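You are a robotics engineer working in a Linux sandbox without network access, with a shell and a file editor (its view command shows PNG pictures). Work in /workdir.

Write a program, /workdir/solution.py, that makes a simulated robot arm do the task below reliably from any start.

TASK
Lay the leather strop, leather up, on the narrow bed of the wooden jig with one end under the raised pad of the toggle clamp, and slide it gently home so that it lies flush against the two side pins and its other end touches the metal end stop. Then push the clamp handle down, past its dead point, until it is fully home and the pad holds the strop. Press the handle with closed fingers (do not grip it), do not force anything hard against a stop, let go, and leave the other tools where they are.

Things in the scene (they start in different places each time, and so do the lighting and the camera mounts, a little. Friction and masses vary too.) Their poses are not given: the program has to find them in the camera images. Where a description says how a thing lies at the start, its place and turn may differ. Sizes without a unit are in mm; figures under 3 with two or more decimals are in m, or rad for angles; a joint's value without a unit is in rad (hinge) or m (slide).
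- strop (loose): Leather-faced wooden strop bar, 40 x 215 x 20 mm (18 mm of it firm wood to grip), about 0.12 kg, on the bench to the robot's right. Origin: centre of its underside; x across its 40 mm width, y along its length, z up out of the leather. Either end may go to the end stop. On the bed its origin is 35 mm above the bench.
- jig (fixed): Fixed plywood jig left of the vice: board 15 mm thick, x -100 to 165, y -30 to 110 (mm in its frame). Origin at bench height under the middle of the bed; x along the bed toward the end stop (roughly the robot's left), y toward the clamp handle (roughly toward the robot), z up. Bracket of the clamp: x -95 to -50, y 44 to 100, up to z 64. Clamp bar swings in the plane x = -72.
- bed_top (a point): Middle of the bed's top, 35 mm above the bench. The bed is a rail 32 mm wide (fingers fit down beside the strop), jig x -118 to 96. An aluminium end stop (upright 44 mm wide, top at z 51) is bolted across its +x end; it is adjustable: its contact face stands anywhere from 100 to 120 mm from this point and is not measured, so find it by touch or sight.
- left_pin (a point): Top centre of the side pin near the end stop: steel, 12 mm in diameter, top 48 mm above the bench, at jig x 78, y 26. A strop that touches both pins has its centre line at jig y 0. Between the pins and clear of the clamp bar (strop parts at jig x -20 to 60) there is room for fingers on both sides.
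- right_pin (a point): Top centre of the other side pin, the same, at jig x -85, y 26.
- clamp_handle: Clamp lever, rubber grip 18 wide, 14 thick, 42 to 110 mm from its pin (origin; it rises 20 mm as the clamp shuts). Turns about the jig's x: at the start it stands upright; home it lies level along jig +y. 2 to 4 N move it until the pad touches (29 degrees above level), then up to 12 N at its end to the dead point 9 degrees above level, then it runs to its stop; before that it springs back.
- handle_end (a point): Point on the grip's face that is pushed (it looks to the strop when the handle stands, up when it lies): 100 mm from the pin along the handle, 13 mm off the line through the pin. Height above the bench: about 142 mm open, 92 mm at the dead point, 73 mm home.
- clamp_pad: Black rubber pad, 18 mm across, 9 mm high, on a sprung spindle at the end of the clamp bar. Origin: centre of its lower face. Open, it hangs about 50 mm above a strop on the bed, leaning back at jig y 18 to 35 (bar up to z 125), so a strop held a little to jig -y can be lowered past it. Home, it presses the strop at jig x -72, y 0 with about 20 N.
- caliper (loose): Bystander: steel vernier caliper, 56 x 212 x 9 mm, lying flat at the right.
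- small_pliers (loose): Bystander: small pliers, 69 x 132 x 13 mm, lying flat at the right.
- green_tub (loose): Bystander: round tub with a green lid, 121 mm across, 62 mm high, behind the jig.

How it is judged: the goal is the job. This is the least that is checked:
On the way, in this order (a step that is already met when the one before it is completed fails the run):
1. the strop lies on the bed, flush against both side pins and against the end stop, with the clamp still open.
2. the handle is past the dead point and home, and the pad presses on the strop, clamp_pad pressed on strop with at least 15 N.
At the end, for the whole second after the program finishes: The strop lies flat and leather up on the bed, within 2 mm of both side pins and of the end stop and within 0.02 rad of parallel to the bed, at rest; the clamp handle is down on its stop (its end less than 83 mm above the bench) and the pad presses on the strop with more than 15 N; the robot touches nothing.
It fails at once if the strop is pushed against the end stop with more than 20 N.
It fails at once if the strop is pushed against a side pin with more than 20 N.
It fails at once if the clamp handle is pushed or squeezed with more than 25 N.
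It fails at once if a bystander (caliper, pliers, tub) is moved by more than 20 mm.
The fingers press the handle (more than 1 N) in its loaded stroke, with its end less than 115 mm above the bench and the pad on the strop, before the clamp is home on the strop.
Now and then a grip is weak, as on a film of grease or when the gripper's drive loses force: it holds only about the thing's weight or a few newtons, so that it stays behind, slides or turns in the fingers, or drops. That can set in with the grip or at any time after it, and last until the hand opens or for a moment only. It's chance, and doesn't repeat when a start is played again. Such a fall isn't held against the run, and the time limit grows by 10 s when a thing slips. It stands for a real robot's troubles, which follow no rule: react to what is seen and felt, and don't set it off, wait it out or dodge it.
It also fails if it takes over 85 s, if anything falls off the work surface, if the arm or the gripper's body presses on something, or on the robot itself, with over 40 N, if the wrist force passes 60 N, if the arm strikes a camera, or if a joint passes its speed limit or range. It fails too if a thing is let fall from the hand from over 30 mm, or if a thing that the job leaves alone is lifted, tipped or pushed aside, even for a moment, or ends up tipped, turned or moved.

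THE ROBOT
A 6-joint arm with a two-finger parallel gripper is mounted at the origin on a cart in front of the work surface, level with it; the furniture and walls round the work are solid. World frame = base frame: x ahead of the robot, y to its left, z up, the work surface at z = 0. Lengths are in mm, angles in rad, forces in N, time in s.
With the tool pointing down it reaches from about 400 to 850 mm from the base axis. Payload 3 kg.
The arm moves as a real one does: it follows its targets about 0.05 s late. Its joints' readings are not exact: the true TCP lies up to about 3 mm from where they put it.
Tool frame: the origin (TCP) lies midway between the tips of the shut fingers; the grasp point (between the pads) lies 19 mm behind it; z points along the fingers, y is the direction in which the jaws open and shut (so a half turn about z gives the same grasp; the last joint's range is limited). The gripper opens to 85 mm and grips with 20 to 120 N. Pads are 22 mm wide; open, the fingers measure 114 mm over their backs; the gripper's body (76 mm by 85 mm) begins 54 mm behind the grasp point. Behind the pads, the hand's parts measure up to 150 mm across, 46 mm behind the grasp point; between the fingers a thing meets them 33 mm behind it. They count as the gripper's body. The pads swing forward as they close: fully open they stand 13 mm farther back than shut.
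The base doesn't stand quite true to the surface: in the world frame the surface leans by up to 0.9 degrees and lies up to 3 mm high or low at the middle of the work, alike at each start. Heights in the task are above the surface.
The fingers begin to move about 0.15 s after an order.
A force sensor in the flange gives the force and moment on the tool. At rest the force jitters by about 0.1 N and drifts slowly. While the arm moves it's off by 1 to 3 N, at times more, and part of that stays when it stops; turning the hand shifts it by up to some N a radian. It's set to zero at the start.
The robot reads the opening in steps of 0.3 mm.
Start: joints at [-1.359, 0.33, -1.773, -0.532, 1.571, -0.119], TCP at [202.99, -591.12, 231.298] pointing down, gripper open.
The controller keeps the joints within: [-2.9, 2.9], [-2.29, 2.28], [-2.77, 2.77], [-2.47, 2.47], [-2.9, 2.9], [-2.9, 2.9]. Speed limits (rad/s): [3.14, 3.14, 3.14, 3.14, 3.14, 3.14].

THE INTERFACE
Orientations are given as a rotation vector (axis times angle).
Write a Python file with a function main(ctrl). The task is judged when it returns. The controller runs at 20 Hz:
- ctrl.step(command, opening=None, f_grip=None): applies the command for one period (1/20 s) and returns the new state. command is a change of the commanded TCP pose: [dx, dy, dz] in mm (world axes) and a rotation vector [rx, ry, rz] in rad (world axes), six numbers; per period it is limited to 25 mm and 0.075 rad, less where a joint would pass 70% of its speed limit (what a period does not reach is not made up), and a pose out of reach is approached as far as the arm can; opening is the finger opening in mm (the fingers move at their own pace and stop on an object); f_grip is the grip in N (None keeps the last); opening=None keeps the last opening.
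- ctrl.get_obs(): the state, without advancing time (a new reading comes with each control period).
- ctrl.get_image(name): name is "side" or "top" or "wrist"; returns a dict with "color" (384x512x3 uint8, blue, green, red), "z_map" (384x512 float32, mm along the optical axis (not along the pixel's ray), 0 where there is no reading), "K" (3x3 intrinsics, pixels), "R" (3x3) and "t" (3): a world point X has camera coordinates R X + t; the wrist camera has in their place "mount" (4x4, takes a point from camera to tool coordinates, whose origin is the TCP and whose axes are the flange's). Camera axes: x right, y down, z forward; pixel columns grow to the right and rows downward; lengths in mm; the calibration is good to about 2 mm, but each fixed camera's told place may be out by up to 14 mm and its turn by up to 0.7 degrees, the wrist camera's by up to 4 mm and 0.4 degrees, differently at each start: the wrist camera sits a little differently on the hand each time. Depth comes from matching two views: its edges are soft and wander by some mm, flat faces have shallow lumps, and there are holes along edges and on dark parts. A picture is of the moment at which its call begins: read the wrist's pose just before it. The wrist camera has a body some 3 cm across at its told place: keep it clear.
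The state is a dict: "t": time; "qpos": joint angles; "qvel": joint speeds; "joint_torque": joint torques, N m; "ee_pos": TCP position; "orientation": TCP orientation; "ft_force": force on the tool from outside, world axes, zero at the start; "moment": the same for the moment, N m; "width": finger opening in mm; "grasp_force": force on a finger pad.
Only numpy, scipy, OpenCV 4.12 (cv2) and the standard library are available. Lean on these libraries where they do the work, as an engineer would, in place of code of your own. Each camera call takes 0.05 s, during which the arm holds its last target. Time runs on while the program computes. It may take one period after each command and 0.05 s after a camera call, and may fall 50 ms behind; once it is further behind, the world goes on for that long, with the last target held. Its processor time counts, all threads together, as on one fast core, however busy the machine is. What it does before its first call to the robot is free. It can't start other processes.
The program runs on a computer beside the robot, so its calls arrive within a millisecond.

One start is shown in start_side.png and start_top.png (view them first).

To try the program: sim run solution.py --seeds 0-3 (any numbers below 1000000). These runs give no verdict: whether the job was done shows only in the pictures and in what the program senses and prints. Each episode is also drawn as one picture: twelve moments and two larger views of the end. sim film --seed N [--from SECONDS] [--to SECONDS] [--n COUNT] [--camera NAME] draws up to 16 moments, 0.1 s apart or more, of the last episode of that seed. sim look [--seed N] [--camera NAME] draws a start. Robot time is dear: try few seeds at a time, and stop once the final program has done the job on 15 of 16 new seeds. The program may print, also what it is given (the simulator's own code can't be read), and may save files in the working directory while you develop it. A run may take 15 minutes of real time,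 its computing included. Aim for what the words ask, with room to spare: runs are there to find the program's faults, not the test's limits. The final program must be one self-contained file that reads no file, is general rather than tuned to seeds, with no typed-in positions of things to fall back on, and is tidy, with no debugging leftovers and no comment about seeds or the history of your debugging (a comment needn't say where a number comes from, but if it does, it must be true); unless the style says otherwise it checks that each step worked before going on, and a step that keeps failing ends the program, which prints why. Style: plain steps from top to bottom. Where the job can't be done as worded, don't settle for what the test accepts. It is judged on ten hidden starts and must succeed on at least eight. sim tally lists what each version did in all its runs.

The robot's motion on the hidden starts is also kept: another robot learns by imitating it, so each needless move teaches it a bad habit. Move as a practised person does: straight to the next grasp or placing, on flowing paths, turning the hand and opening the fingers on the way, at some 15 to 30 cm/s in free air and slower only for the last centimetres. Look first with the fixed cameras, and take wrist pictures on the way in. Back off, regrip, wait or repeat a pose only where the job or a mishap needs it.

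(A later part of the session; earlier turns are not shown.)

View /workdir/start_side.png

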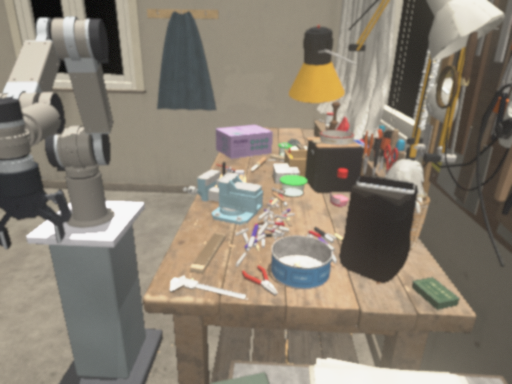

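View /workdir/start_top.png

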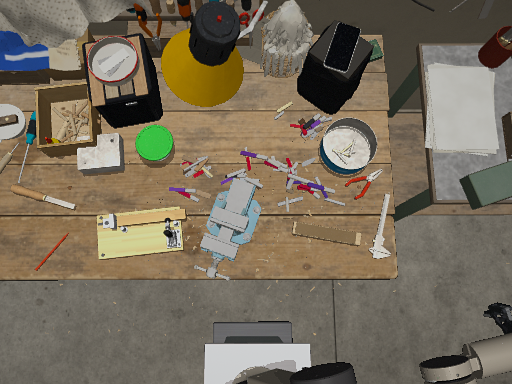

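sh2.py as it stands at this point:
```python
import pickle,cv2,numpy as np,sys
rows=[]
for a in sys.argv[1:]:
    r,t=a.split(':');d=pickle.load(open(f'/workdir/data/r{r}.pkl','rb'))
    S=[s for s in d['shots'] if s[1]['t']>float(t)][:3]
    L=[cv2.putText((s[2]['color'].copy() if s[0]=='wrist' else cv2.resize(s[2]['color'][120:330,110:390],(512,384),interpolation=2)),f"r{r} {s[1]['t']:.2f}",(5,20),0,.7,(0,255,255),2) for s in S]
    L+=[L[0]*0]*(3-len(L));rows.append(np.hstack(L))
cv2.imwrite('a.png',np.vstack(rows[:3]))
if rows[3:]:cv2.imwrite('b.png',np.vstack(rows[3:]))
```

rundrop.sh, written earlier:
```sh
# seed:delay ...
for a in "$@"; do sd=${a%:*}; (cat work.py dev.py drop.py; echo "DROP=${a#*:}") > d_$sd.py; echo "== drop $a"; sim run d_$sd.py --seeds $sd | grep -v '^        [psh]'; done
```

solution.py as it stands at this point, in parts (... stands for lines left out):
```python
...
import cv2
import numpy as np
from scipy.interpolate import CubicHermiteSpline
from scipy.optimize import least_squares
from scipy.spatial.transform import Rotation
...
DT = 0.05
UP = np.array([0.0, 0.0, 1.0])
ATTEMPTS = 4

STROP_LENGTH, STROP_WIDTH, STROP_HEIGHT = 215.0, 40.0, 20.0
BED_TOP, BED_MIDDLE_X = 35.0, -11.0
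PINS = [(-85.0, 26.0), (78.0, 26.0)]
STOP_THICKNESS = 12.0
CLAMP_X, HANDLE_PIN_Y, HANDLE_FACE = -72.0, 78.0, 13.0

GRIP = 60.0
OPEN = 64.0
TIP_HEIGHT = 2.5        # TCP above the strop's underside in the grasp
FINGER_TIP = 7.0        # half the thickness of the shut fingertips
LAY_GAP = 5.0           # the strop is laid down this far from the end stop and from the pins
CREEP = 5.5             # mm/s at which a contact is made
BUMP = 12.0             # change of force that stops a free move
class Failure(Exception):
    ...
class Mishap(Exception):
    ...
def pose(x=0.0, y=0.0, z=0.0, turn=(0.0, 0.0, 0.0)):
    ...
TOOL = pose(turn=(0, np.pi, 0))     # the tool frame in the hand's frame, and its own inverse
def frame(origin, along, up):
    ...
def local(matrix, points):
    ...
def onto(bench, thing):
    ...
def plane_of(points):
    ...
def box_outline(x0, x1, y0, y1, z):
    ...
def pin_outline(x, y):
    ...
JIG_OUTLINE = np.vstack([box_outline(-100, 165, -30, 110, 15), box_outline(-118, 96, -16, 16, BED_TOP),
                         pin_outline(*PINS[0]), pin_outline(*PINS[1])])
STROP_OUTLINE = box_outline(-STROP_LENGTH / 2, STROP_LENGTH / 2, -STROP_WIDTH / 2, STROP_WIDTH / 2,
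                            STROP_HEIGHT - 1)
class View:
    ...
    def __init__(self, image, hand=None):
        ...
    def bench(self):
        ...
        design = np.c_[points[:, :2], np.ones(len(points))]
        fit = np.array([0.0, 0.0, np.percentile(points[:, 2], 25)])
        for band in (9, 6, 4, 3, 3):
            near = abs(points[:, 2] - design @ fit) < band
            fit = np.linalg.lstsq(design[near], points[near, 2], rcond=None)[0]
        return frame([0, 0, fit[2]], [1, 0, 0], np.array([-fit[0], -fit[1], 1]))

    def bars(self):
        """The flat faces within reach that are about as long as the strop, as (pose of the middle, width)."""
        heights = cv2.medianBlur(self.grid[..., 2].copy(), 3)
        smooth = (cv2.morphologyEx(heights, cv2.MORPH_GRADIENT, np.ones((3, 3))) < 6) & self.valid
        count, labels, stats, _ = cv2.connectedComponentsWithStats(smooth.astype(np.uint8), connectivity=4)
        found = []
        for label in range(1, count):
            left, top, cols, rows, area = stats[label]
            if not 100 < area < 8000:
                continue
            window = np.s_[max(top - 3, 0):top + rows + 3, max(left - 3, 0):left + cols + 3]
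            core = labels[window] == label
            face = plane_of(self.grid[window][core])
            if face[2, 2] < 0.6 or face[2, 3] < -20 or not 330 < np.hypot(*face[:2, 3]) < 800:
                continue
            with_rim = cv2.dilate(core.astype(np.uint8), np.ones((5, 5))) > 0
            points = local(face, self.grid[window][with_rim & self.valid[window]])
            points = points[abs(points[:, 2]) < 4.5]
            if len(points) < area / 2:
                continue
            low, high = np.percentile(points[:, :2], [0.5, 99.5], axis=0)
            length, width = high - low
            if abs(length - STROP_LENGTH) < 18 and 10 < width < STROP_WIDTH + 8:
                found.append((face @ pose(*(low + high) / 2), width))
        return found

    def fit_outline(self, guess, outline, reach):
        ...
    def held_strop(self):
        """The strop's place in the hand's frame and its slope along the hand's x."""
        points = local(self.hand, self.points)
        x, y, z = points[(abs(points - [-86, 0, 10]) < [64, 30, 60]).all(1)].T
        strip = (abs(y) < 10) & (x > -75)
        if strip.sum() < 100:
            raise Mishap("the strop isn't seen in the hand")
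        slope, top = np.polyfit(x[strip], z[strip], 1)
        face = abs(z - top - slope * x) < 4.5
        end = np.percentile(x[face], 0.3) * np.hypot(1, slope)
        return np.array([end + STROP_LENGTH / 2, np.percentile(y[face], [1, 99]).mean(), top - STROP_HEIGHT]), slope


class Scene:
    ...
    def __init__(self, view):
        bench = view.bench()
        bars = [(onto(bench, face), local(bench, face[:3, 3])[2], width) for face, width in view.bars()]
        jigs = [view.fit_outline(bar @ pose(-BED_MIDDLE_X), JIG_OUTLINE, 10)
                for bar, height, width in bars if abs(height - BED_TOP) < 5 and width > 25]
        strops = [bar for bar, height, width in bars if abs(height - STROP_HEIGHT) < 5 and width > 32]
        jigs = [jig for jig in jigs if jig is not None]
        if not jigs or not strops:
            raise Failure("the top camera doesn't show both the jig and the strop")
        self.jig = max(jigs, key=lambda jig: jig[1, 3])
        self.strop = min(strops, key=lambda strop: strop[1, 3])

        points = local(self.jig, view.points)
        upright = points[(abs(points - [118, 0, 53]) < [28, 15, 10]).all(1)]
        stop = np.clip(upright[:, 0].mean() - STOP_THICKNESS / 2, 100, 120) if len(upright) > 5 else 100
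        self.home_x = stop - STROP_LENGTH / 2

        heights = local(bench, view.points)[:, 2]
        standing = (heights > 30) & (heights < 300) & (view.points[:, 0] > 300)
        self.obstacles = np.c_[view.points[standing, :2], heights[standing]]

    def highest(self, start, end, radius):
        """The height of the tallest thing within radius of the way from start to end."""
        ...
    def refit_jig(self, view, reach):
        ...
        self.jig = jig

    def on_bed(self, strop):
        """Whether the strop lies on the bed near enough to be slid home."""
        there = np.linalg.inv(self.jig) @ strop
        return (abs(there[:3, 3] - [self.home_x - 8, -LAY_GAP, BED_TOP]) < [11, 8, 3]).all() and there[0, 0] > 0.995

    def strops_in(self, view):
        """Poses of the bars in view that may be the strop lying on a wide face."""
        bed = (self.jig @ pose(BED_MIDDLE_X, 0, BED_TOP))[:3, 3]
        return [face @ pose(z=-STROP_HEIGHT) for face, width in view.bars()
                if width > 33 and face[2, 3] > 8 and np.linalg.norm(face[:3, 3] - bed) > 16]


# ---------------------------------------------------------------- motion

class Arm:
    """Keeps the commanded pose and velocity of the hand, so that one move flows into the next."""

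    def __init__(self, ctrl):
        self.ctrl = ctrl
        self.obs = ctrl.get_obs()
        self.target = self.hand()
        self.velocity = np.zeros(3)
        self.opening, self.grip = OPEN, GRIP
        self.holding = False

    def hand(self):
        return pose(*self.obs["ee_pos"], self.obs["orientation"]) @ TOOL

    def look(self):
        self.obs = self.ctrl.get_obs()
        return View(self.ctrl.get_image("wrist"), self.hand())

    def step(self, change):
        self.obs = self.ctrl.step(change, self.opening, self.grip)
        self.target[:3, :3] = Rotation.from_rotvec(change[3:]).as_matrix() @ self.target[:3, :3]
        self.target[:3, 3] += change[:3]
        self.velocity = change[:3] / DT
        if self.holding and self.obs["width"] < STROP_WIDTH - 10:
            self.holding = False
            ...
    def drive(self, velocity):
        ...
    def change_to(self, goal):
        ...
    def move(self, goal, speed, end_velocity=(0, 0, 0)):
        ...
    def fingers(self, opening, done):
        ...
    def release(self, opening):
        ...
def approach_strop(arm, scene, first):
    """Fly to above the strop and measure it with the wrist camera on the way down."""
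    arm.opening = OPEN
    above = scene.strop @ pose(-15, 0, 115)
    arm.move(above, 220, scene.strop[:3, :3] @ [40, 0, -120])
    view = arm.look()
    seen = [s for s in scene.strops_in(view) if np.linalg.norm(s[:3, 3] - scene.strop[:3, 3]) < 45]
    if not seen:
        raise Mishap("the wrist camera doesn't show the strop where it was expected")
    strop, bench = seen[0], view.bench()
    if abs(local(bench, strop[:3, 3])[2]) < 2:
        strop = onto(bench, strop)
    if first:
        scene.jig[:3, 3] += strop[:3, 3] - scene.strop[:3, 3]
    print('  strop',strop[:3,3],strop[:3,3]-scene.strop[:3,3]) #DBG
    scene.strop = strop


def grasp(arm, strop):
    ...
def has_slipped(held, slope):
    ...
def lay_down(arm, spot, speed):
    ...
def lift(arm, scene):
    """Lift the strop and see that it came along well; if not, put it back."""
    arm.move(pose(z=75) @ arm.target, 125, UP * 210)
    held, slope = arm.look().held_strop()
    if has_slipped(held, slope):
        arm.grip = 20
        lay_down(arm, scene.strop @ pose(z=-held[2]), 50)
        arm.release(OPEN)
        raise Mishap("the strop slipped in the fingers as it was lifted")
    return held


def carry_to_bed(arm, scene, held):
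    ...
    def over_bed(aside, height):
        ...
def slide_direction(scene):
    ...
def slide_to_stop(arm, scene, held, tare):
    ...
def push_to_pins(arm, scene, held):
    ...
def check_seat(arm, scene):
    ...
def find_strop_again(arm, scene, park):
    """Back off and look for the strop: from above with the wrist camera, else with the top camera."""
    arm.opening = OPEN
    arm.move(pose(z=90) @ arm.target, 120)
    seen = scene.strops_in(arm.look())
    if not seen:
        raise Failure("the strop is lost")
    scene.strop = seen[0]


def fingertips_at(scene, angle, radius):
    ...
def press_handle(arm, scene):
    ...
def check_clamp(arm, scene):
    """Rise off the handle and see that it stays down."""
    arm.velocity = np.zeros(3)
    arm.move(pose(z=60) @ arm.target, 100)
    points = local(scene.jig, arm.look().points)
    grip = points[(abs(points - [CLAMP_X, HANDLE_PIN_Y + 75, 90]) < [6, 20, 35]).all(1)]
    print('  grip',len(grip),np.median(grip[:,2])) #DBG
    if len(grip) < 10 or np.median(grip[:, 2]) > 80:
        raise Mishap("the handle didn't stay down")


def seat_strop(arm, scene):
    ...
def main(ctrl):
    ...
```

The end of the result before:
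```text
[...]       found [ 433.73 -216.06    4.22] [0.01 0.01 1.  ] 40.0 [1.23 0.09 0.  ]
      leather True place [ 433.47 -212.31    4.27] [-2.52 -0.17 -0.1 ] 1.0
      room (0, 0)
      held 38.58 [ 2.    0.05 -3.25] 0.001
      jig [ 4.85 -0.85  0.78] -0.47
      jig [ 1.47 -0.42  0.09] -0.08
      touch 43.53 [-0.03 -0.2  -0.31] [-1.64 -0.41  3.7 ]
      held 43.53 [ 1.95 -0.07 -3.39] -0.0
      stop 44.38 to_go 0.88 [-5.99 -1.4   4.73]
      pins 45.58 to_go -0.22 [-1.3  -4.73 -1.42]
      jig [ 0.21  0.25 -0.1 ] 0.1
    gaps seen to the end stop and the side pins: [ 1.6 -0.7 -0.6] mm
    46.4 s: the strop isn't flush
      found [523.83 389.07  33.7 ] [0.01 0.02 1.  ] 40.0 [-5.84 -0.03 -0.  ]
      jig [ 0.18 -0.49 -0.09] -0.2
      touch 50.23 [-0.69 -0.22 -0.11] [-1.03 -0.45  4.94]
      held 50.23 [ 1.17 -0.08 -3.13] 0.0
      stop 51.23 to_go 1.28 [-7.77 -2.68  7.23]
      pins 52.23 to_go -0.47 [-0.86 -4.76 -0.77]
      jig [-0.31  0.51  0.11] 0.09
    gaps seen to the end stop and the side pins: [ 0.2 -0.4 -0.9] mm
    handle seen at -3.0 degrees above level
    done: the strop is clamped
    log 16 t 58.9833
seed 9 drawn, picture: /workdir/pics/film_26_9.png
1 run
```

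```bash
cd /workdir; python3 sh2.py 13:5.5 15:6.9 16:43.6; python3 - <<'E'
import pickle,numpy as np
np.set_printoptions(precision=2,suppress=True,linewidth=170)
for r,t0,t1,st in((13,9,13.2,3),(16,43.5,45.9,1)):
  D=pickle.load(open(f'data/r{r}.pkl','rb'))
  for c,op,o in D['log'][::st]:
    if t0<o['t']<t1: print(round(o['t'],2),o['ee_pos'],o['ft_force'],o['moment'],round(o['width'],1),round(o['grasp_force'],1))
E
sim film --seed 5 --from 8 --to 14 --n 12 --camera side
```

View /workdir/a.png

View /workdir/pics/film_24_6.png

```text
9.08 [461.07 -36.08  32.85] [ 0.45 -0.81  0.59] [-0.09 -0.06 -0.05] 33.1 0.0
9.23 [461.14 -35.89  32.89] [ 0.75 -2.36  6.26] [-0.27 -0.09 -0.04] 16.5 60.9
9.38 [461.31 -35.92  36.61] [ 0.37  0.05 -1.8 ] [-0.1  -0.05 -0.03] 16.5 60.0
9.53 [460.28 -35.63  53.98] [ 0.59 -1.42 -1.51] [-0.13 -0.08 -0.05] 16.5 60.0
9.68 [456.59 -34.61  73.2 ] [ 1.61 -0.2  -7.29] [-0.91 -0.44 -0.12] 16.5 58.8
9.83 [456.58 -34.62  86.82] [ 1.37 -2.05 -8.51] [-1.32 -0.62 -0.12] 16.5 58.7
9.98 [458.32 -35.13  94.32] [  2.78  -3.37 -10.76] [-1.64 -0.77 -0.17] 16.5 58.7
10.13 [458.73 -35.23 112.68] [ 2.39 -1.6  -8.96] [-1.28 -0.63 -0.11] 16.5 58.9
10.28 [459.64 -35.45 139.9 ] [ 0.59 -3.03 -2.48] [-0.38 -0.13 -0.05] 16.5 59.3
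10.43 [459.74 -35.51 168.26] [ 0.71 -2.05 -1.83] [-0.93 -0.28 -0.02] 16.5 59.3
10.58 [460.13 -35.58 192.57] [ 0.95 -1.68 -0.54] [-0.17 -0.05 -0.06] 16.5 59.2
10.73 [460.23 -35.6  205.74] [ 0.97 -1.01  0.42] [-0.13 -0.07 -0.06] 16.5 59.2
10.88 [461.49 -36.89 209.8 ] [-0.19 -0.68 -0.12] [-0.06 -0.04 -0.05] 16.5 59.3
11.03 [462.07 -56.93 211.44] [0.97 1.02 1.64] [ 0.   -0.21 -0.07] 16.5 59.3
11.18 [462.31 -90.1  211.62] [ 2.5   0.52 -2.08] [-0.03 -0.35 -0.07] 16.5 59.3
11.33 [ 462.39 -128.59  211.67] [ 2.98 -0.57 -1.27] [-0.02 -0.54 -0.07] 16.5 59.3
11.48 [ 462.28 -165.82  211.58] [ 3.02  0.81 -1.45] [ 0.02 -0.75 -0.07] 16.5 59.3
11.63 [ 461.89 -195.58  211.33] [ 4.55  0.09 -0.97] [-0.02 -0.86 -0.04] 16.5 59.3
11.78 [ 461.47 -211.07  210.93] [ 3.05 -1.04 -2.93] [-0.05 -0.91 -0.02] 16.5 59.3
11.93 [ 461.18 -214.27  207.58] [ 4.3  -0.39 -0.49] [-0.03 -0.85 -0.1 ] 16.5 59.3
12.08 [ 461.52 -215.83  186.19] [ 4.54  0.99 -2.21] [ 0.   -0.92 -0.1 ] 16.5 59.3
12.23 [ 461.64 -216.03  155.19] [ 4.22 -0.76 -0.35] [-0.06 -0.91 -0.07] 16.5 59.3
12.38 [ 461.77 -216.11  121.95] [ 5.44 -0.98 -0.96] [-0.03 -0.99 -0.1 ] 16.5 59.3
12.53 [ 461.83 -216.15   93.93] [ 4.09 -0.92 -2.36] [-0.01 -0.92 -0.07] 16.5 59.3
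12.68 [ 461.49 -216.32   78.07] [ 3.8  -0.85 -3.29] [-0.04 -0.99 -0.09] 16.5 59.3
12.83 [ 460.77 -217.49   71.43] [ 4.57 -0.1  -1.04] [ 0.   -0.87 -0.08] 16.5 59.3
12.98 [ 460.15 -218.99   57.22] [0.5  2.71 6.4 ] [ 1.37  1.72 -0.41] 16.5 66.6
13.13 [ 457.28 -217.62   59.96] [ 3.55 -0.29 -4.59] [-0.07 -1.   -0.07] 16.5 59.2
43.53 [532.74 379.51  37.21] [-1.31 -1.42  2.01] [-0.12  0.3   0.  ] 38.4 61.1
43.58 [532.85 379.58  37.2 ] [-1.62 -1.54  3.23] [-0.14  0.38 -0.  ] 38.4 61.3
43.63 [532.86 379.58  37.2 ] [-1.68 -1.87  3.71] [-0.15  0.38 -0.  ] 38.4 61.3
43.68 [532.85 379.6   37.21] [-0.34 -2.72  3.35] [-0.27  0.15 -0.01] 38.4 61.3
43.73 [532.63 379.91  37.21] [ 0.31 -1.76  3.27] [-0.2  -0.05  0.03] 38.4 61.2
43.78 [532.37 380.28  37.21] [ 0.1  -2.27  3.59] [-0.19 -0.05  0.02] 38.4 61.2
43.83 [532.11 380.63  37.21] [-0.28 -1.93  3.21] [-0.2  -0.05  0.02] 38.4 61.2
43.88 [531.88 380.96  37.21] [-0.05 -1.69  3.37] [-0.19 -0.05  0.02] 38.4 61.2
43.93 [531.66 381.27  37.21] [ 0.54 -1.67  2.74] [-0.21 -0.04  0.02] 38.4 61.2
43.98 [531.44 381.57  37.21] [ 0.63 -2.32  2.34] [-0.2  -0.05  0.  ] 38.4 61.2
44.03 [531.23 381.87  37.21] [ 0.71 -2.42  2.43] [-0.21 -0.04 -0.  ] 38.4 61.2
44.08 [531.03 382.15  37.21] [ 1.07 -2.26  2.66] [-0.21 -0.03  0.  ] 38.4 61.2
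44.13 [530.83 382.43  37.21] [ 0.77 -2.48  2.92] [-0.21 -0.04  0.  ] 38.4 61.2
44.18 [530.63 382.7   37.21] [ 0.79 -2.66  2.09] [-0.21 -0.03 -0.01] 38.4 61.2
44.23 [530.44 382.97  37.21] [ 0.23 -2.64  2.45] [-0.22 -0.04  0.  ] 38.4 61.2
44.28 [530.24 383.24  37.21] [ 0.47 -2.12  1.96] [-0.21 -0.04  0.02] 38.4 61.2
44.33 [530.05 383.5   37.21] [ 0.65 -2.24  2.32] [-0.21 -0.04  0.01] 38.4 61.2
44.38 [530.01 383.54  37.21] [ 2.06 -6.87  3.09] [-1.04 -0.3   0.05] 38.4 61.3
44.43 [530.   383.55  37.21] [ 2.07 -7.81  3.36] [-1.24 -0.29  0.09] 38.4 61.3
44.48 [530.   383.55  37.21] [ 2.2  -7.9   3.44] [-1.25 -0.3   0.09] 38.4 61.3
44.53 [530.   383.55  37.21] [ 2.07 -8.02  3.44] [-1.25 -0.29  0.09] 38.4 61.3
44.58 [529.73 383.62  36.74] [-0.23 -1.07 -0.67] [-0.02 -0.02 -0.01] 43.1 0.0
44.63 [529.43 383.89  36.54] [ 1.06 -0.72 -0.52] [ 0.03 -0.06 -0.02] 43.4 0.0
44.68 [528.34 383.99  35.87] [ 0.29 -0.96 -1.04] [-0.    0.01 -0.01] 43.4 0.0
44.73 [527.19 384.01  35.14] [ 0.51 -1.39 -1.14] [ 0.02 -0.1  -0.01] 43.4 0.2
44.78 [526.08 383.99  34.42] [ 0.73 -1.16 -0.15] [ 0.01 -0.1  -0.02] 43.4 0.3
44.83 [525.36 384.13  34.11] [ 0.86 -0.81 -0.26] [-0.06 -0.13 -0.01] 43.4 0.3
44.88 [524.77 384.26  33.86] [ 0.66 -0.63  0.23] [-0.01 -0.1  -0.  ] 43.4 0.3
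44.93 [524.41 384.31  33.69] [ 1.06 -0.84  0.44] [-0.   -0.12 -0.01] 43.4 0.3
44.98 [524.15 384.34  33.56] [ 0.23 -1.03  0.2 ] [-0.   -0.13 -0.02] 43.4 0.3
45.03 [523.88 384.36  33.43] [ 0.55 -0.66  0.44] [ 0.01 -0.14 -0.  ] 43.4 0.3
45.08 [523.58 384.37  33.28] [ 0.8  -0.84 -0.38] [ 0.02 -0.15  0.  ] 43.4 0.3
45.13 [523.38 384.47  33.67] [ 0.14 -1.04 -1.15] [-0.01 -0.06  0.  ] 43.4 0.2
45.18 [523.34 384.67  34.31] [ 0.31 -2.16 -1.02] [ 0.   -0.06 -0.02] 43.4 0.2
45.23 [523.29 384.85  34.91] [-0.13 -1.28 -0.34] [ 0.01 -0.07 -0.02] 43.4 0.2
45.28 [523.19 385.01  35.38] [ 0.33 -1.54 -0.22] [-0.   -0.07 -0.02] 43.4 0.2
45.33 [523.03 385.14  35.74] [ 0.71 -1.48 -0.48] [ 0.   -0.06 -0.02] 43.4 0.2
45.38 [522.85 385.26  36.02] [ 0.47 -1.35 -0.93] [-0.01 -0.06 -0.02] 43.4 0.2
45.43 [522.65 385.36  36.23] [ 1.14 -1.57 -0.7 ] [-0.01 -0.06 -0.04] 43.4 0.2
45.48 [522.43 385.46  36.4 ] [ 0.9  -1.69 -0.55] [-0.   -0.07 -0.03] 43.4 0.2
45.53 [522.33 385.47  36.56] [ 3.27 -2.04 -1.68] [-0.07 -0.53 -0.02] 43.4 1.4
45.58 [522.27 385.49  36.76] [ 4.54 -2.16 -2.12] [-0.19 -0.88 -0.03] 43.4 2.3
45.63 [522.24 385.5   36.92] [ 5.38 -2.64 -1.67] [-0.22 -1.03 -0.02] 43.4 2.7
45.68 [522.24 385.5   36.98] [ 5.45 -2.68 -1.88] [-0.22 -1.03 -0.02] 43.4 2.7
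45.73 [522.24 385.5   36.99] [ 5.73 -2.84 -1.8 ] [-0.23 -1.03 -0.03] 43.4 2.7
45.78 [522.04 385.51  36.86] [-0.09 -1.35  0.42] [ 0.   -0.01 -0.01] 49.3 0.0
45.83 [521.98 385.48  36.81] [-0.2  -1.41  0.02] [ 0.02 -0.02 -0.01] 56.5 0.0
45.88 [521.97 385.47  36.87] [-0.28 -1.72 -0.95] [-0.   -0.   -0.02] 58.3 0.0
picture: /workdir/pics/part_1_5.png
```

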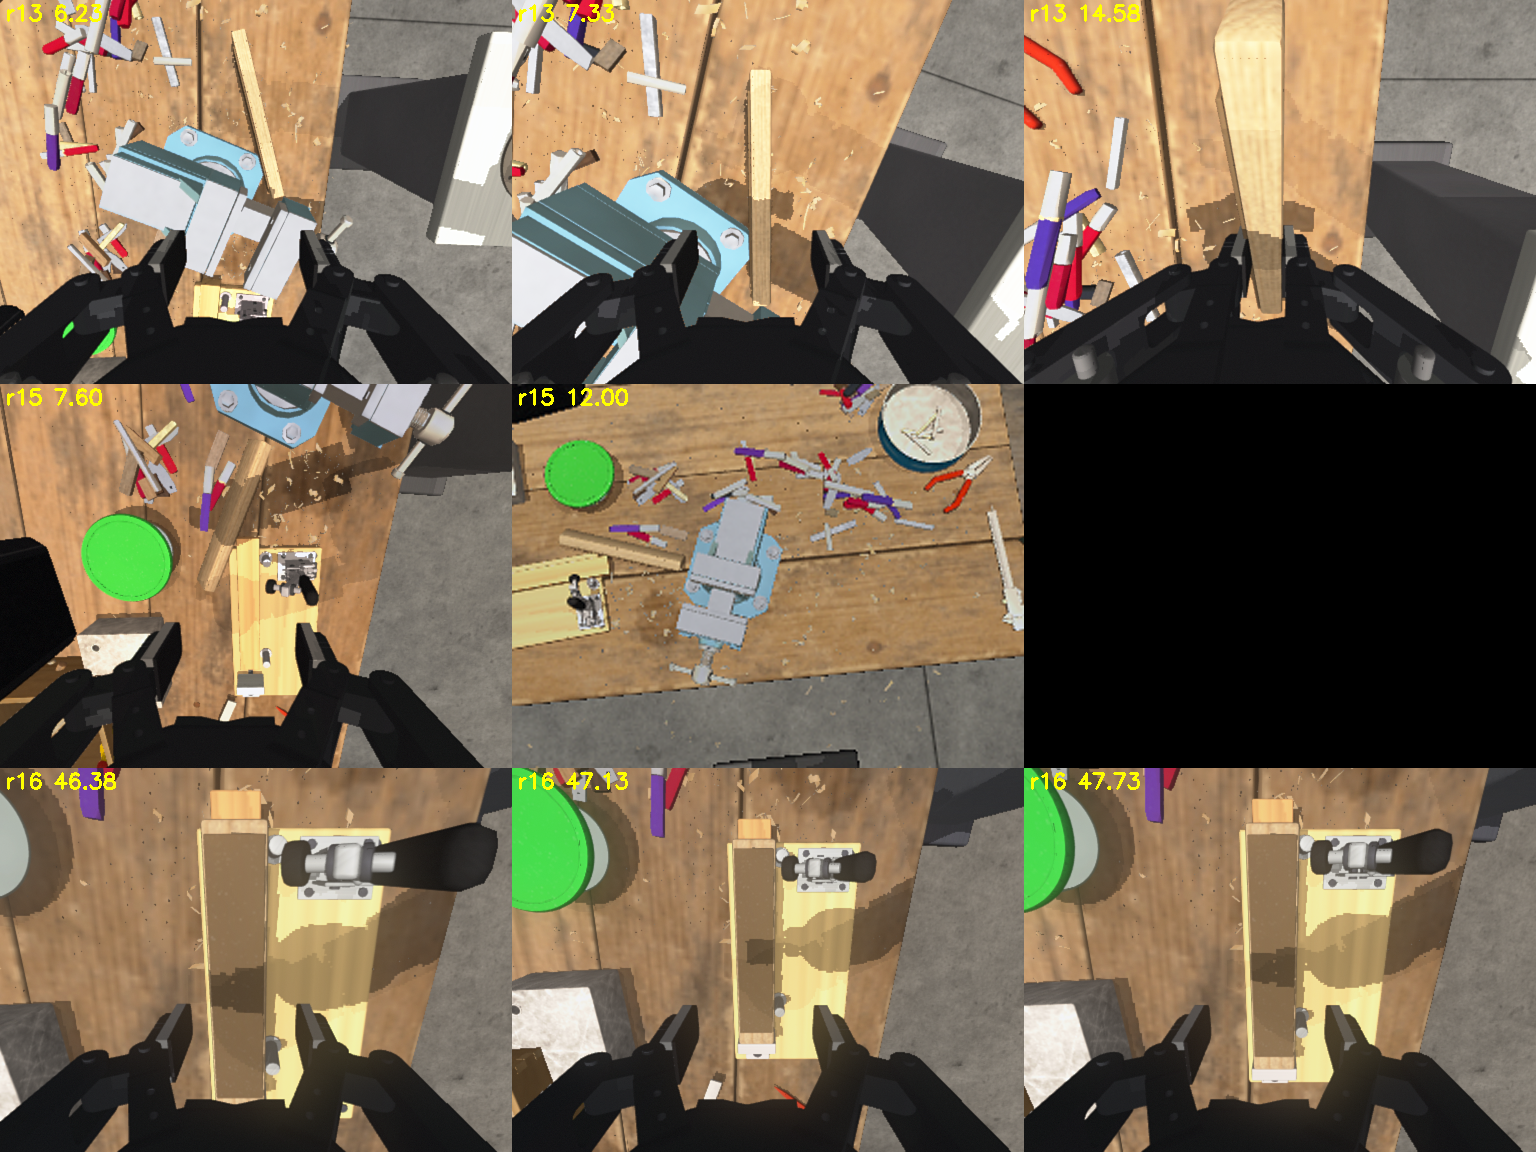

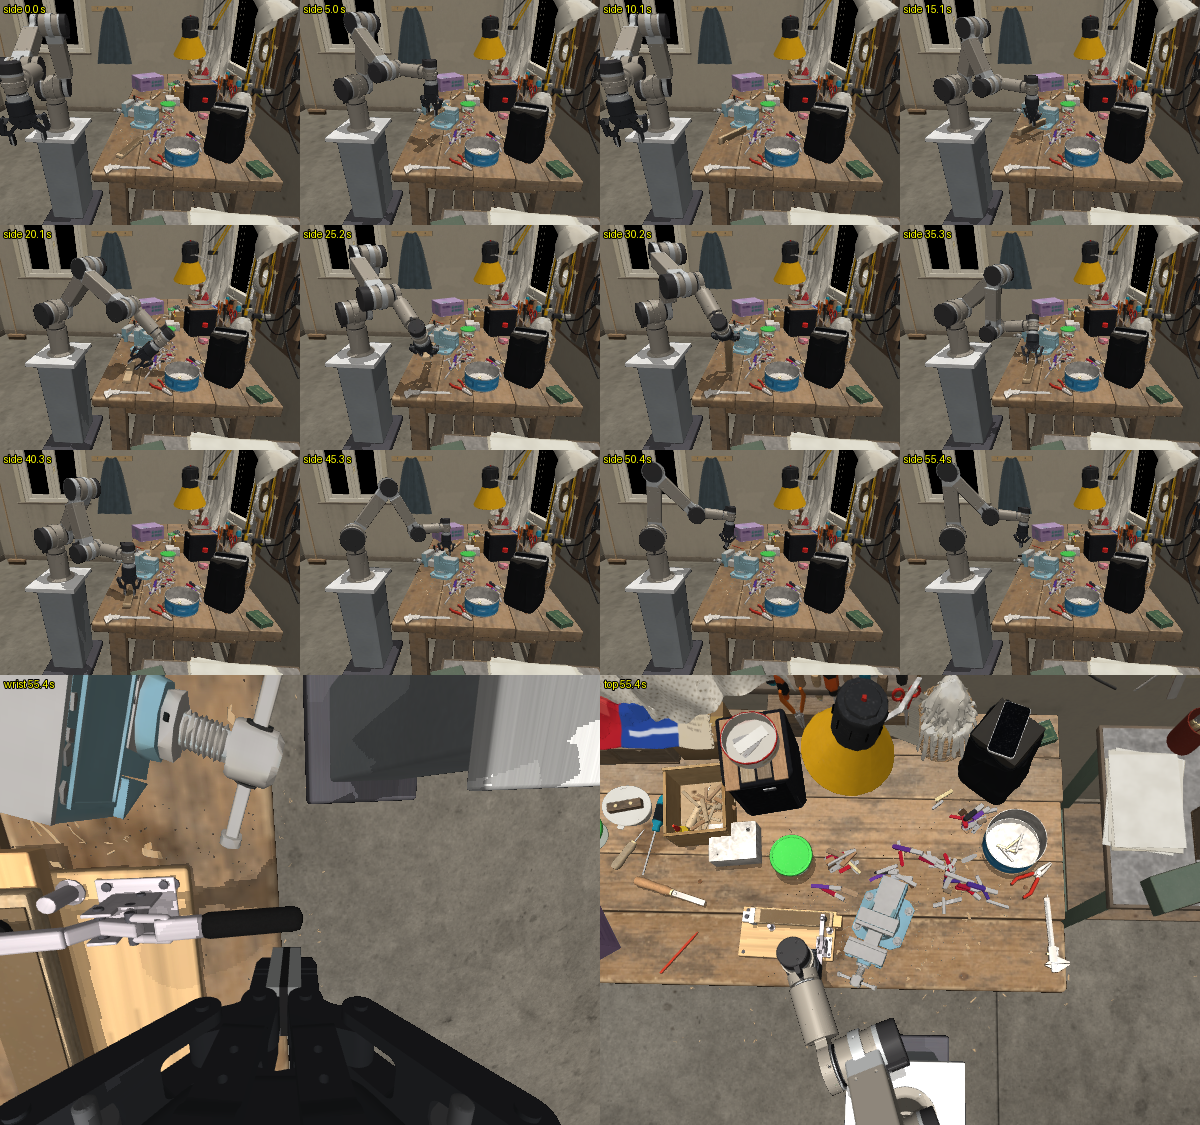

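```bash
cd /workdir; cat > t10.py <<'E'
from work import *
import pickle
D=pickle.load(open('data/r15.pkl','rb'));out=[]
V=lambda n,o,im:View(im,pose(*o['ee_pos'],o['orientation'])@TOOL if n=='wrist' else None)
for k,w in((-2,np.s_[10:130,70:190]),(-1,np.s_[160:280,110:230])):
  v=V(*D['shots'][k]);h=cv2.medianBlur(v.grid[...,2].copy(),3);print([(f[:3,3].round(),f[:3,2].round(2),w) for f,w in v.bars()])
  a=relief(h)<6;b=abs(h-cv2.blur(h,(3,3)))<.8
  out.append(cv2.resize(np.hstack([cv2.applyColorMap(np.clip(h*4,0,255).astype(np.uint8),cv2.COLORMAP_TURBO)[w],(np.dstack([a,b,a&b]).astype(np.uint8)*255)[w]]),None,fx=4,fy=4,interpolation=0))
cv2.imwrite('a.png',np.vstack(out))
E
python3 t10.py
```

View /workdir/a.png

```text
[(array([573., 419.,  13.]), array([0.04, 0.01, 1.  ]), np.float64(15.621550759331774))]
[]
```

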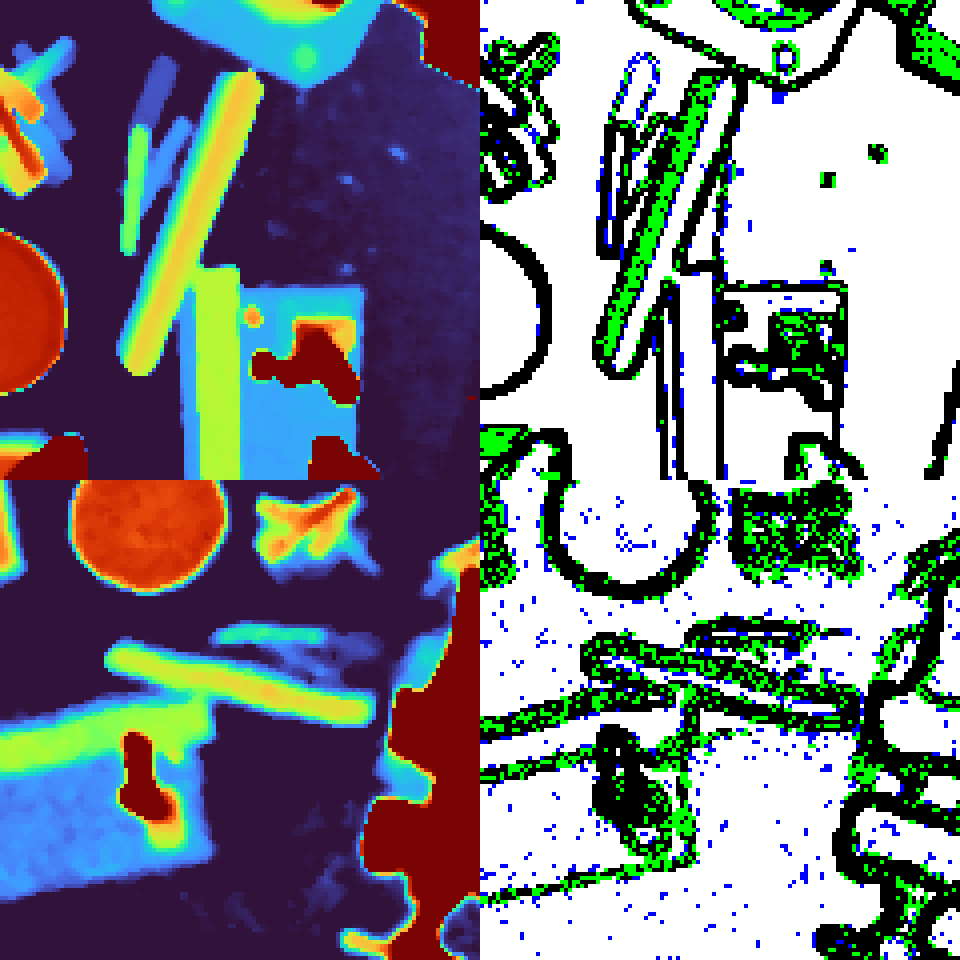

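```bash
cd /workdir; python3 - <<'E'
s=open('work.py').read()
def rep(a,b):
    global s
    assert s.count(a)==1,a
    s=s.replace(a,b)
def fn(name,nxt,new):
    global s
    a=s.index(name);b=s.index(nxt,a);s=s[:a]+new+s[b:]
rep('''    def bars(self):
        """The flat faces within reach that are about as long as the strop, as (pose of the middle, width)."""
''','''    def bars(self, crease=np.inf):
        """The flat faces within reach that are about as long as the strop, as (pose of the middle, width).

        A face ends at a step, or where the surface bends by more than crease.
        """
''')
fn("        smooth = (relief","        count, labels",'''        smooth = self.valid & (relief(heights) < 6) & (abs(heights - cv2.blur(heights, (3, 3))) < crease)
''')
rep("0.3) * np.hypot(1, slope)","0.3) * np.hypot(1, slope) - 0.7     # less the soft edge")
rep("STOP_MIDDLE = 5.0       # how far behind its face the top camera sees the middle of the end stop's upright\n","STOP_THICKNESS = 12.0\n")
rep("- STOP_MIDDLE,","- STOP_THICKNESS / 2,")
fn("        heights = local(bench, view.points)[:, 2]","    def correct_top",'''        heights = local(bench, view.grid)[..., 2]
        heights[(abs(local(strop, view.grid)[..., :2]) < [STROP_LENGTH / 2 + 12, STROP_WIDTH / 2 + 12]).all(2)] = 0
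        ahead = view.valid & (heights < 300) & (view.grid[..., 0] > 300)
        self.top_bench, self.bare_heights = bench, np.where(ahead, heights, np.inf)
        uneven = ahead & (abs(heights) > 7)
        self.obstacles = np.c_[view.grid[uneven, :2], heights[uneven]]

''')
fn("    def strops_in","    def clear_place",'''    def strops_in(self, view):
        """The faces in a wrist view that may be the strop's, the one that looks most nearly up first.

        Each is given as (pose that the strop would have with the leather there, width of the face).
        """
        bench, found = view.bench(), []
        for crease in (0.8, 0.4):
            for face, width in view.bars(crease):
                known = (abs(self.other_bars - face[:3, 3]) < [22, 22, 11]).all(1).any()
                if local(bench, face[:3, 3])[2] > 17 and width > 14 and not known:
                    found.append((face @ pose(z=-STROP_HEIGHT), STROP_WIDTH if width > 29 else STROP_HEIGHT))
            if found:
                break
        return sorted(found, key=lambda strop: -strop[0][2, 2])

    def newcomer(self, view):
        """The rough pose of what stands out in a new top view above the bench as first seen without the strop."""
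        heights = local(self.top_bench, view.grid)[..., 2]
        new = view.valid & (heights > np.maximum(self.bare_heights, 0) + 11) & (heights < 300)
        new = cv2.morphologyEx(new.astype(np.uint8), cv2.MORPH_CLOSE, np.ones((3, 3)))
        new = cv2.morphologyEx(new, cv2.MORPH_OPEN, np.ones((3, 3)))
        _, labels, stats, _ = cv2.connectedComponentsWithStats(new)
        areas = stats[1:, cv2.CC_STAT_AREA]
        if areas.max(initial=0) < 150:
            raise Failure("the strop can't be found")
        points = view.grid[view.valid & (labels == areas.argmax() + 1)]
        return pose(*-self.top_error - UP * STROP_HEIGHT) @ plane_of(points)

''')
fn('''    if not seen:
        fly(arm, scene, arm.park)''',"    spot = rough",'''    if seen:
        rough = seen[0][0]
    else:
        fly(arm, scene, arm.park)
        rough = scene.newcomer(View(arm.ctrl.get_image("top")))
''')
rep('''    held, slope = arm.look().held_strop()
    lay_down(arm, place @ pose(*-held), slope)
''','''    held, slope = arm.look().held_strop()
    lay_down(arm, place @ pose(z=STROP_WIDTH - arm.holding - held[2]), slope)
''')
rep('''    arm.move(pose(z=60) @ arm.target, 100)
    fly(arm, scene, pose(z=50) @ spot)
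    lay_down(arm, spot)
''','''    arm.move(pose(z=60) @ arm.target, 100)
    if abs(arm.look().held_strop()[1]) > 0.06:
        raise Mishap("the strop has turned in the fingers")
    fly(arm, scene, pose(z=50) @ spot)
    lay_down(arm, spot)
''')
rep('''        if leather_up and along == 0:
''','''        pull_clear(arm, scene, strop)
        if leather_up and along == 0:
''')
rep('''def move_to_clear_place''','''def pull_clear(arm, scene, strop):
    """If one end of the gripped strop may be under something, draw it out lengthwise."""
    ends = [(strop @ pose(side * STROP_LENGTH / 2))[:3, 3] for side in (-1, 1)]
    back, front = (int(scene.highest(end, end, 22) > end[2] + 60) for end in ends)
    if back != front:
        shift = pose(55 * (back - front), 0, 8)
        arm.move(arm.target @ shift, 45)
        scene.strop = strop @ shift


def move_to_clear_place''')
rep("gaps.max() > 1.3","gaps.max() > 1.4")
open('work.py','w').write(s)
E
cat > t11.py <<'E'
from work import *
import pickle,time
np.set_printoptions(precision=1,suppress=True,linewidth=200)
for r in (7,8,10,14,15):
  D=pickle.load(open(f'data/r{r}.pkl','rb'));t=time.time();sc=Scene(View(D['shots'][0][2]));print(r,time.time()-t)
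  V=lambda n,o,im:View(im,pose(*o['ee_pos'],o['orientation'])@TOOL if n=='wrist' else None)
  v=V(*D['shots'][1]);sc.correct_top_camera(onto(v.bench(),sc.strops_in(v)[0][0]))
  for n,o,im in D['shots'][2:5]:
    if o['width']<50: continue
    v=V(n,o,im)
    if n=='top':print('  top',sc.newcomer(v)[:3,3],sc.newcomer(v)[:3,0])
    else: print('  ',n,round(o['t'],1),[(f[:3,3],f[:3,2],w,v.room_to_grip(f,w)) for f,w in sc.strops_in(v)])
E
python3 t11.py;  bash rundrop.sh 5:1.2 8:2.5 11:0.1 12:4.2
```

```text
7 0.4230234622955322
   wrist 6.3 [(array([456.8, -35.6,  30.3]), array([-0. , -0.1,  1. ]), 20.0, (0, 0))]
  top [458.6 -43.8  19.2] [-0.2  1.   0.1]
8 0.4639616012573242
   wrist 6.7 []
  top [ 499.8 -116.8   -0. ] [ 0.6  0.8 -0. ]
10 0.09705281257629395
   wrist 7.5 [(array([594.9, 251.8,  18.5]), array([ 0.2, -0.1,  1. ]), 20.0, (-30, 4))]
  top [591.8 249.1   7.7] [ 0.4  0.9 -0. ]
14 0.09581255912780762
   wrist 6.7 []
  top [ 486.7 -112.8   15.1] [ 0.6  0.8 -0. ]
15 0.16571784019470215
   wrist 7.6 []
  top [585.4 255.6  10.5] [ 0.3  0.9 -0. ]
== drop 5:1.2
seed 5: ran (58.07 s, 0.32 s of it while the program computed)
  peaks (forces smoothed over 0.04 s; joint_speed as a share of its limit): {'wrist_N': 20.58, 'joint_speed': 0.64}
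  printed:
      strop [ 410.17 -168.05    0.92] [ 0.93 -4.87 10.3 ]
      held 4.56 [ 1.06  1.67 -3.63] 0.002
    5.7 s: the strop slipped out of the fingers
      found [462.99 -42.36  30.08] [ 0.01 -0.09  1.  ] 20.0 False
      leather False place [ 440.18 -218.04    1.19] [175.43 -22.54  30.6 ] 0.995
      room (0, 0)
    9.9 s: the hand bumped into something
      touch 14.91 [ 0.04  0.27 -1.29] [-0.62  1.06  7.56]
      found [ 440.49 -218.48   21.15] [0.05 0.01 1.  ] 20.0 False
      leather False place [ 440.18 -218.04    1.19] [-0.61 -0.12 19.95] 1.0
      room (0, 0)
    17.7 s: taking the strop to a clear place
      touch 20.26 [-0.29  0.14  0.59] [-0.21 -0.28  3.18]
      found [ 468.   -218.48   -1.06] [0.01 0.01 1.  ] 40.0 [ 0.77  0.53 -0.  ]
      leather False place [ 440.18 -218.04    1.19] [  0.35 -27.31  -1.99] 1.0
    26.2 s: turning the strop over
      touch 38.46 [-0.69 -0.26  0.36] [-0.91 -1.1   5.07]
      found [ 467.37 -219.85    0.85] [0.01 0.01 1.  ] 40.0 [-0.21  0.08 -0.  ]
      leather True place [ 440.18 -218.04    1.19] [ -2.02 -27.11  -0.1 ] 1.0
      room (0, 0)
      held 43.56 [-0.29  0.21 -3.07] 0.001
      jig [ 0.45 -0.51  0.65] -0.35
      jig [ 0.85 -0.32 -0.09] 0.3
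      touch 48.26 [ 0.01 -0.11 -0.16] [-1.56 -0.73  4.66]
      held 48.26 [-0.29 -0.07 -3.19] -0.0
      stop 49.46 to_go -1.32 [-5.79 -0.64  3.21]
      pins 50.46 to_go -0.35 [-1.08 -4.4  -0.56]
      jig [ 0.25  0.12 -0.05] 0.01
    gaps seen to the end stop and the side pins: [ 0.2 -0.4 -0.6] mm
    handle seen at -2.5 degrees above level
    done: the strop is clamped
    log 17 t 56.7083
seed 5 drawn, picture: /workdir/pics/film_27_5.png
1 run
== drop 8:2.5
seed 8: ran (37.02 s, 0.22 s of it while the program computed)
  peaks (forces smoothed over 0.04 s; joint_speed as a share of its limit): {'wrist_N': 13.14, 'joint_speed': 0.7}
  printed:
      strop [ 450.95 -205.96    3.67] [1.41 3.66 1.2 ]
      held 4.39 [ 1.91 -0.44 -3.32] 0.002
    6.8 s: the strop slipped out of the fingers
      found [599.77 289.39  18.58] [-0.04  0.02  1.  ] 20.0 False
      leather False place [ 440.95 -215.96    3.92] [ 505.21 -158.64   20.17] 0.959
      room (-30, 0)
    10.5 s: taking the strop to a clear place
      touch 17.04 [-0.47 -0.94 -0.86] [-0.54  0.46  5.49]
      found [ 464.31 -217.16    3.57] [0.01 0.   1.  ] 40.0 [ 1.44  0.1  -0.  ]
      leather True place [ 440.95 -215.96    3.92] [  0.23 -23.28  -0.08] 1.0
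      room (0, 0)
      held 21.89 [ 0.37 -0.42 -3.08] -0.004
      jig [1.71 0.94 0.74] -0.56
      jig [ 1.03 -0.39 -0.15] -0.17
      touch 27.04 [-0.12 -0.23 -0.17] [-1.8  -0.91  4.29]
      held 27.04 [-0.07 -0.   -3.18] -0.004
      stop 28.04 to_go -0.09 [-4.69 -0.84  4.5 ]
      pins 28.94 to_go 0.83 [-1.86 -4.01 -1.44]
      jig [ 0.07 -0.47 -0.14] 0.04
    gaps seen to the end stop and the side pins: [-0.4 -0.4 -0.7] mm
    handle seen at -2.7 degrees above level
    done: the strop is clamped
    log 18 t 35.6417
seed 8 drawn, picture: /workdir/pics/film_28_8.png
1 run
== drop 11:0.1
seed 11: ran (22.27 s, 0.12 s of it while the program computed)
  peaks (forces smoothed over 0.04 s; joint_speed as a share of its limit): {'wrist_N': 12.09, 'joint_speed': 0.38}
  printed:
      strop [ 450.18 -216.54    1.5 ] [14.7  -0.48  1.64]
    4.3 s: the strop slipped out of the fingers
      found [ 452.98 -218.21    1.52] [0.01 0.   1.  ] 40.0 [0.59 0.05 0.  ]
      leather True place [ 440.18 -206.54    1.69] [-11.14 -13.05  -0.05] 0.862
      room (0, 0)
      held 8.07 [-0.17  1.62 -3.11] -0.003
      jig [ 2.81 -4.13  1.59] -0.88
      jig [ 1.23 -0.72 -0.27] 0.05
      touch 12.88 [-0.01 -0.35 -0.11] [-0.84 -0.03  6.29]
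      held 12.88 [-0.2   0.21 -3.19] -0.003
      stop 13.68 to_go 1.21 [-7.51 -1.23  8.25]
      pins 14.57 to_go 0.56 [-1.59 -4.3   0.39]
      jig [ 0.16 -0.26 -0.2 ] -0.01
    gaps seen to the end stop and the side pins: [ 0.  -0.6 -0.4] mm
    handle seen at -2.9 degrees above level
    done: the strop is clamped
    log 19 t 20.975
seed 11 drawn, picture: /workdir/pics/film_29_11.png
1 run
== drop 12:4.2
seed 12: ran (19.02 s, 0.57 s of it while the program computed)
  peaks (forces smoothed over 0.04 s; joint_speed as a share of its limit): {'wrist_N': 13.06, 'joint_speed': 0.29}
  printed:
      strop [ 467.04 -159.25    4.9 ] [  0.94 -14.71  12.54]
      held 4.97 [ 1.58  0.38 -3.79] 0.0
      jig [-2.11  2.04 -2.64] -0.81
      jig [ 1.66  0.24 -0.21] 0.05
      touch 9.02 [ 0.54 -0.61  2.64] [-1.85 -0.94  9.43]
      held 9.02 [ 1.1   0.03 -3.81] 0.001
      stop 10.12 to_go -0.21 [-7.26 -4.41  9.62]
      pins 11.02 to_go 0.04 [-2.34 -4.4  -0.56]
      jig [ 0.02 -0.25 -0.07] 0.1
    gaps seen to the end stop and the side pins: [-0.3 -0.9 -0.7] mm
    handle seen at -2.0 degrees above level
    done: the strop is clamped
    log 20 t 17.7167
seed 12 drawn, picture: /workdir/pics/film_30_12.png
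1 run
```

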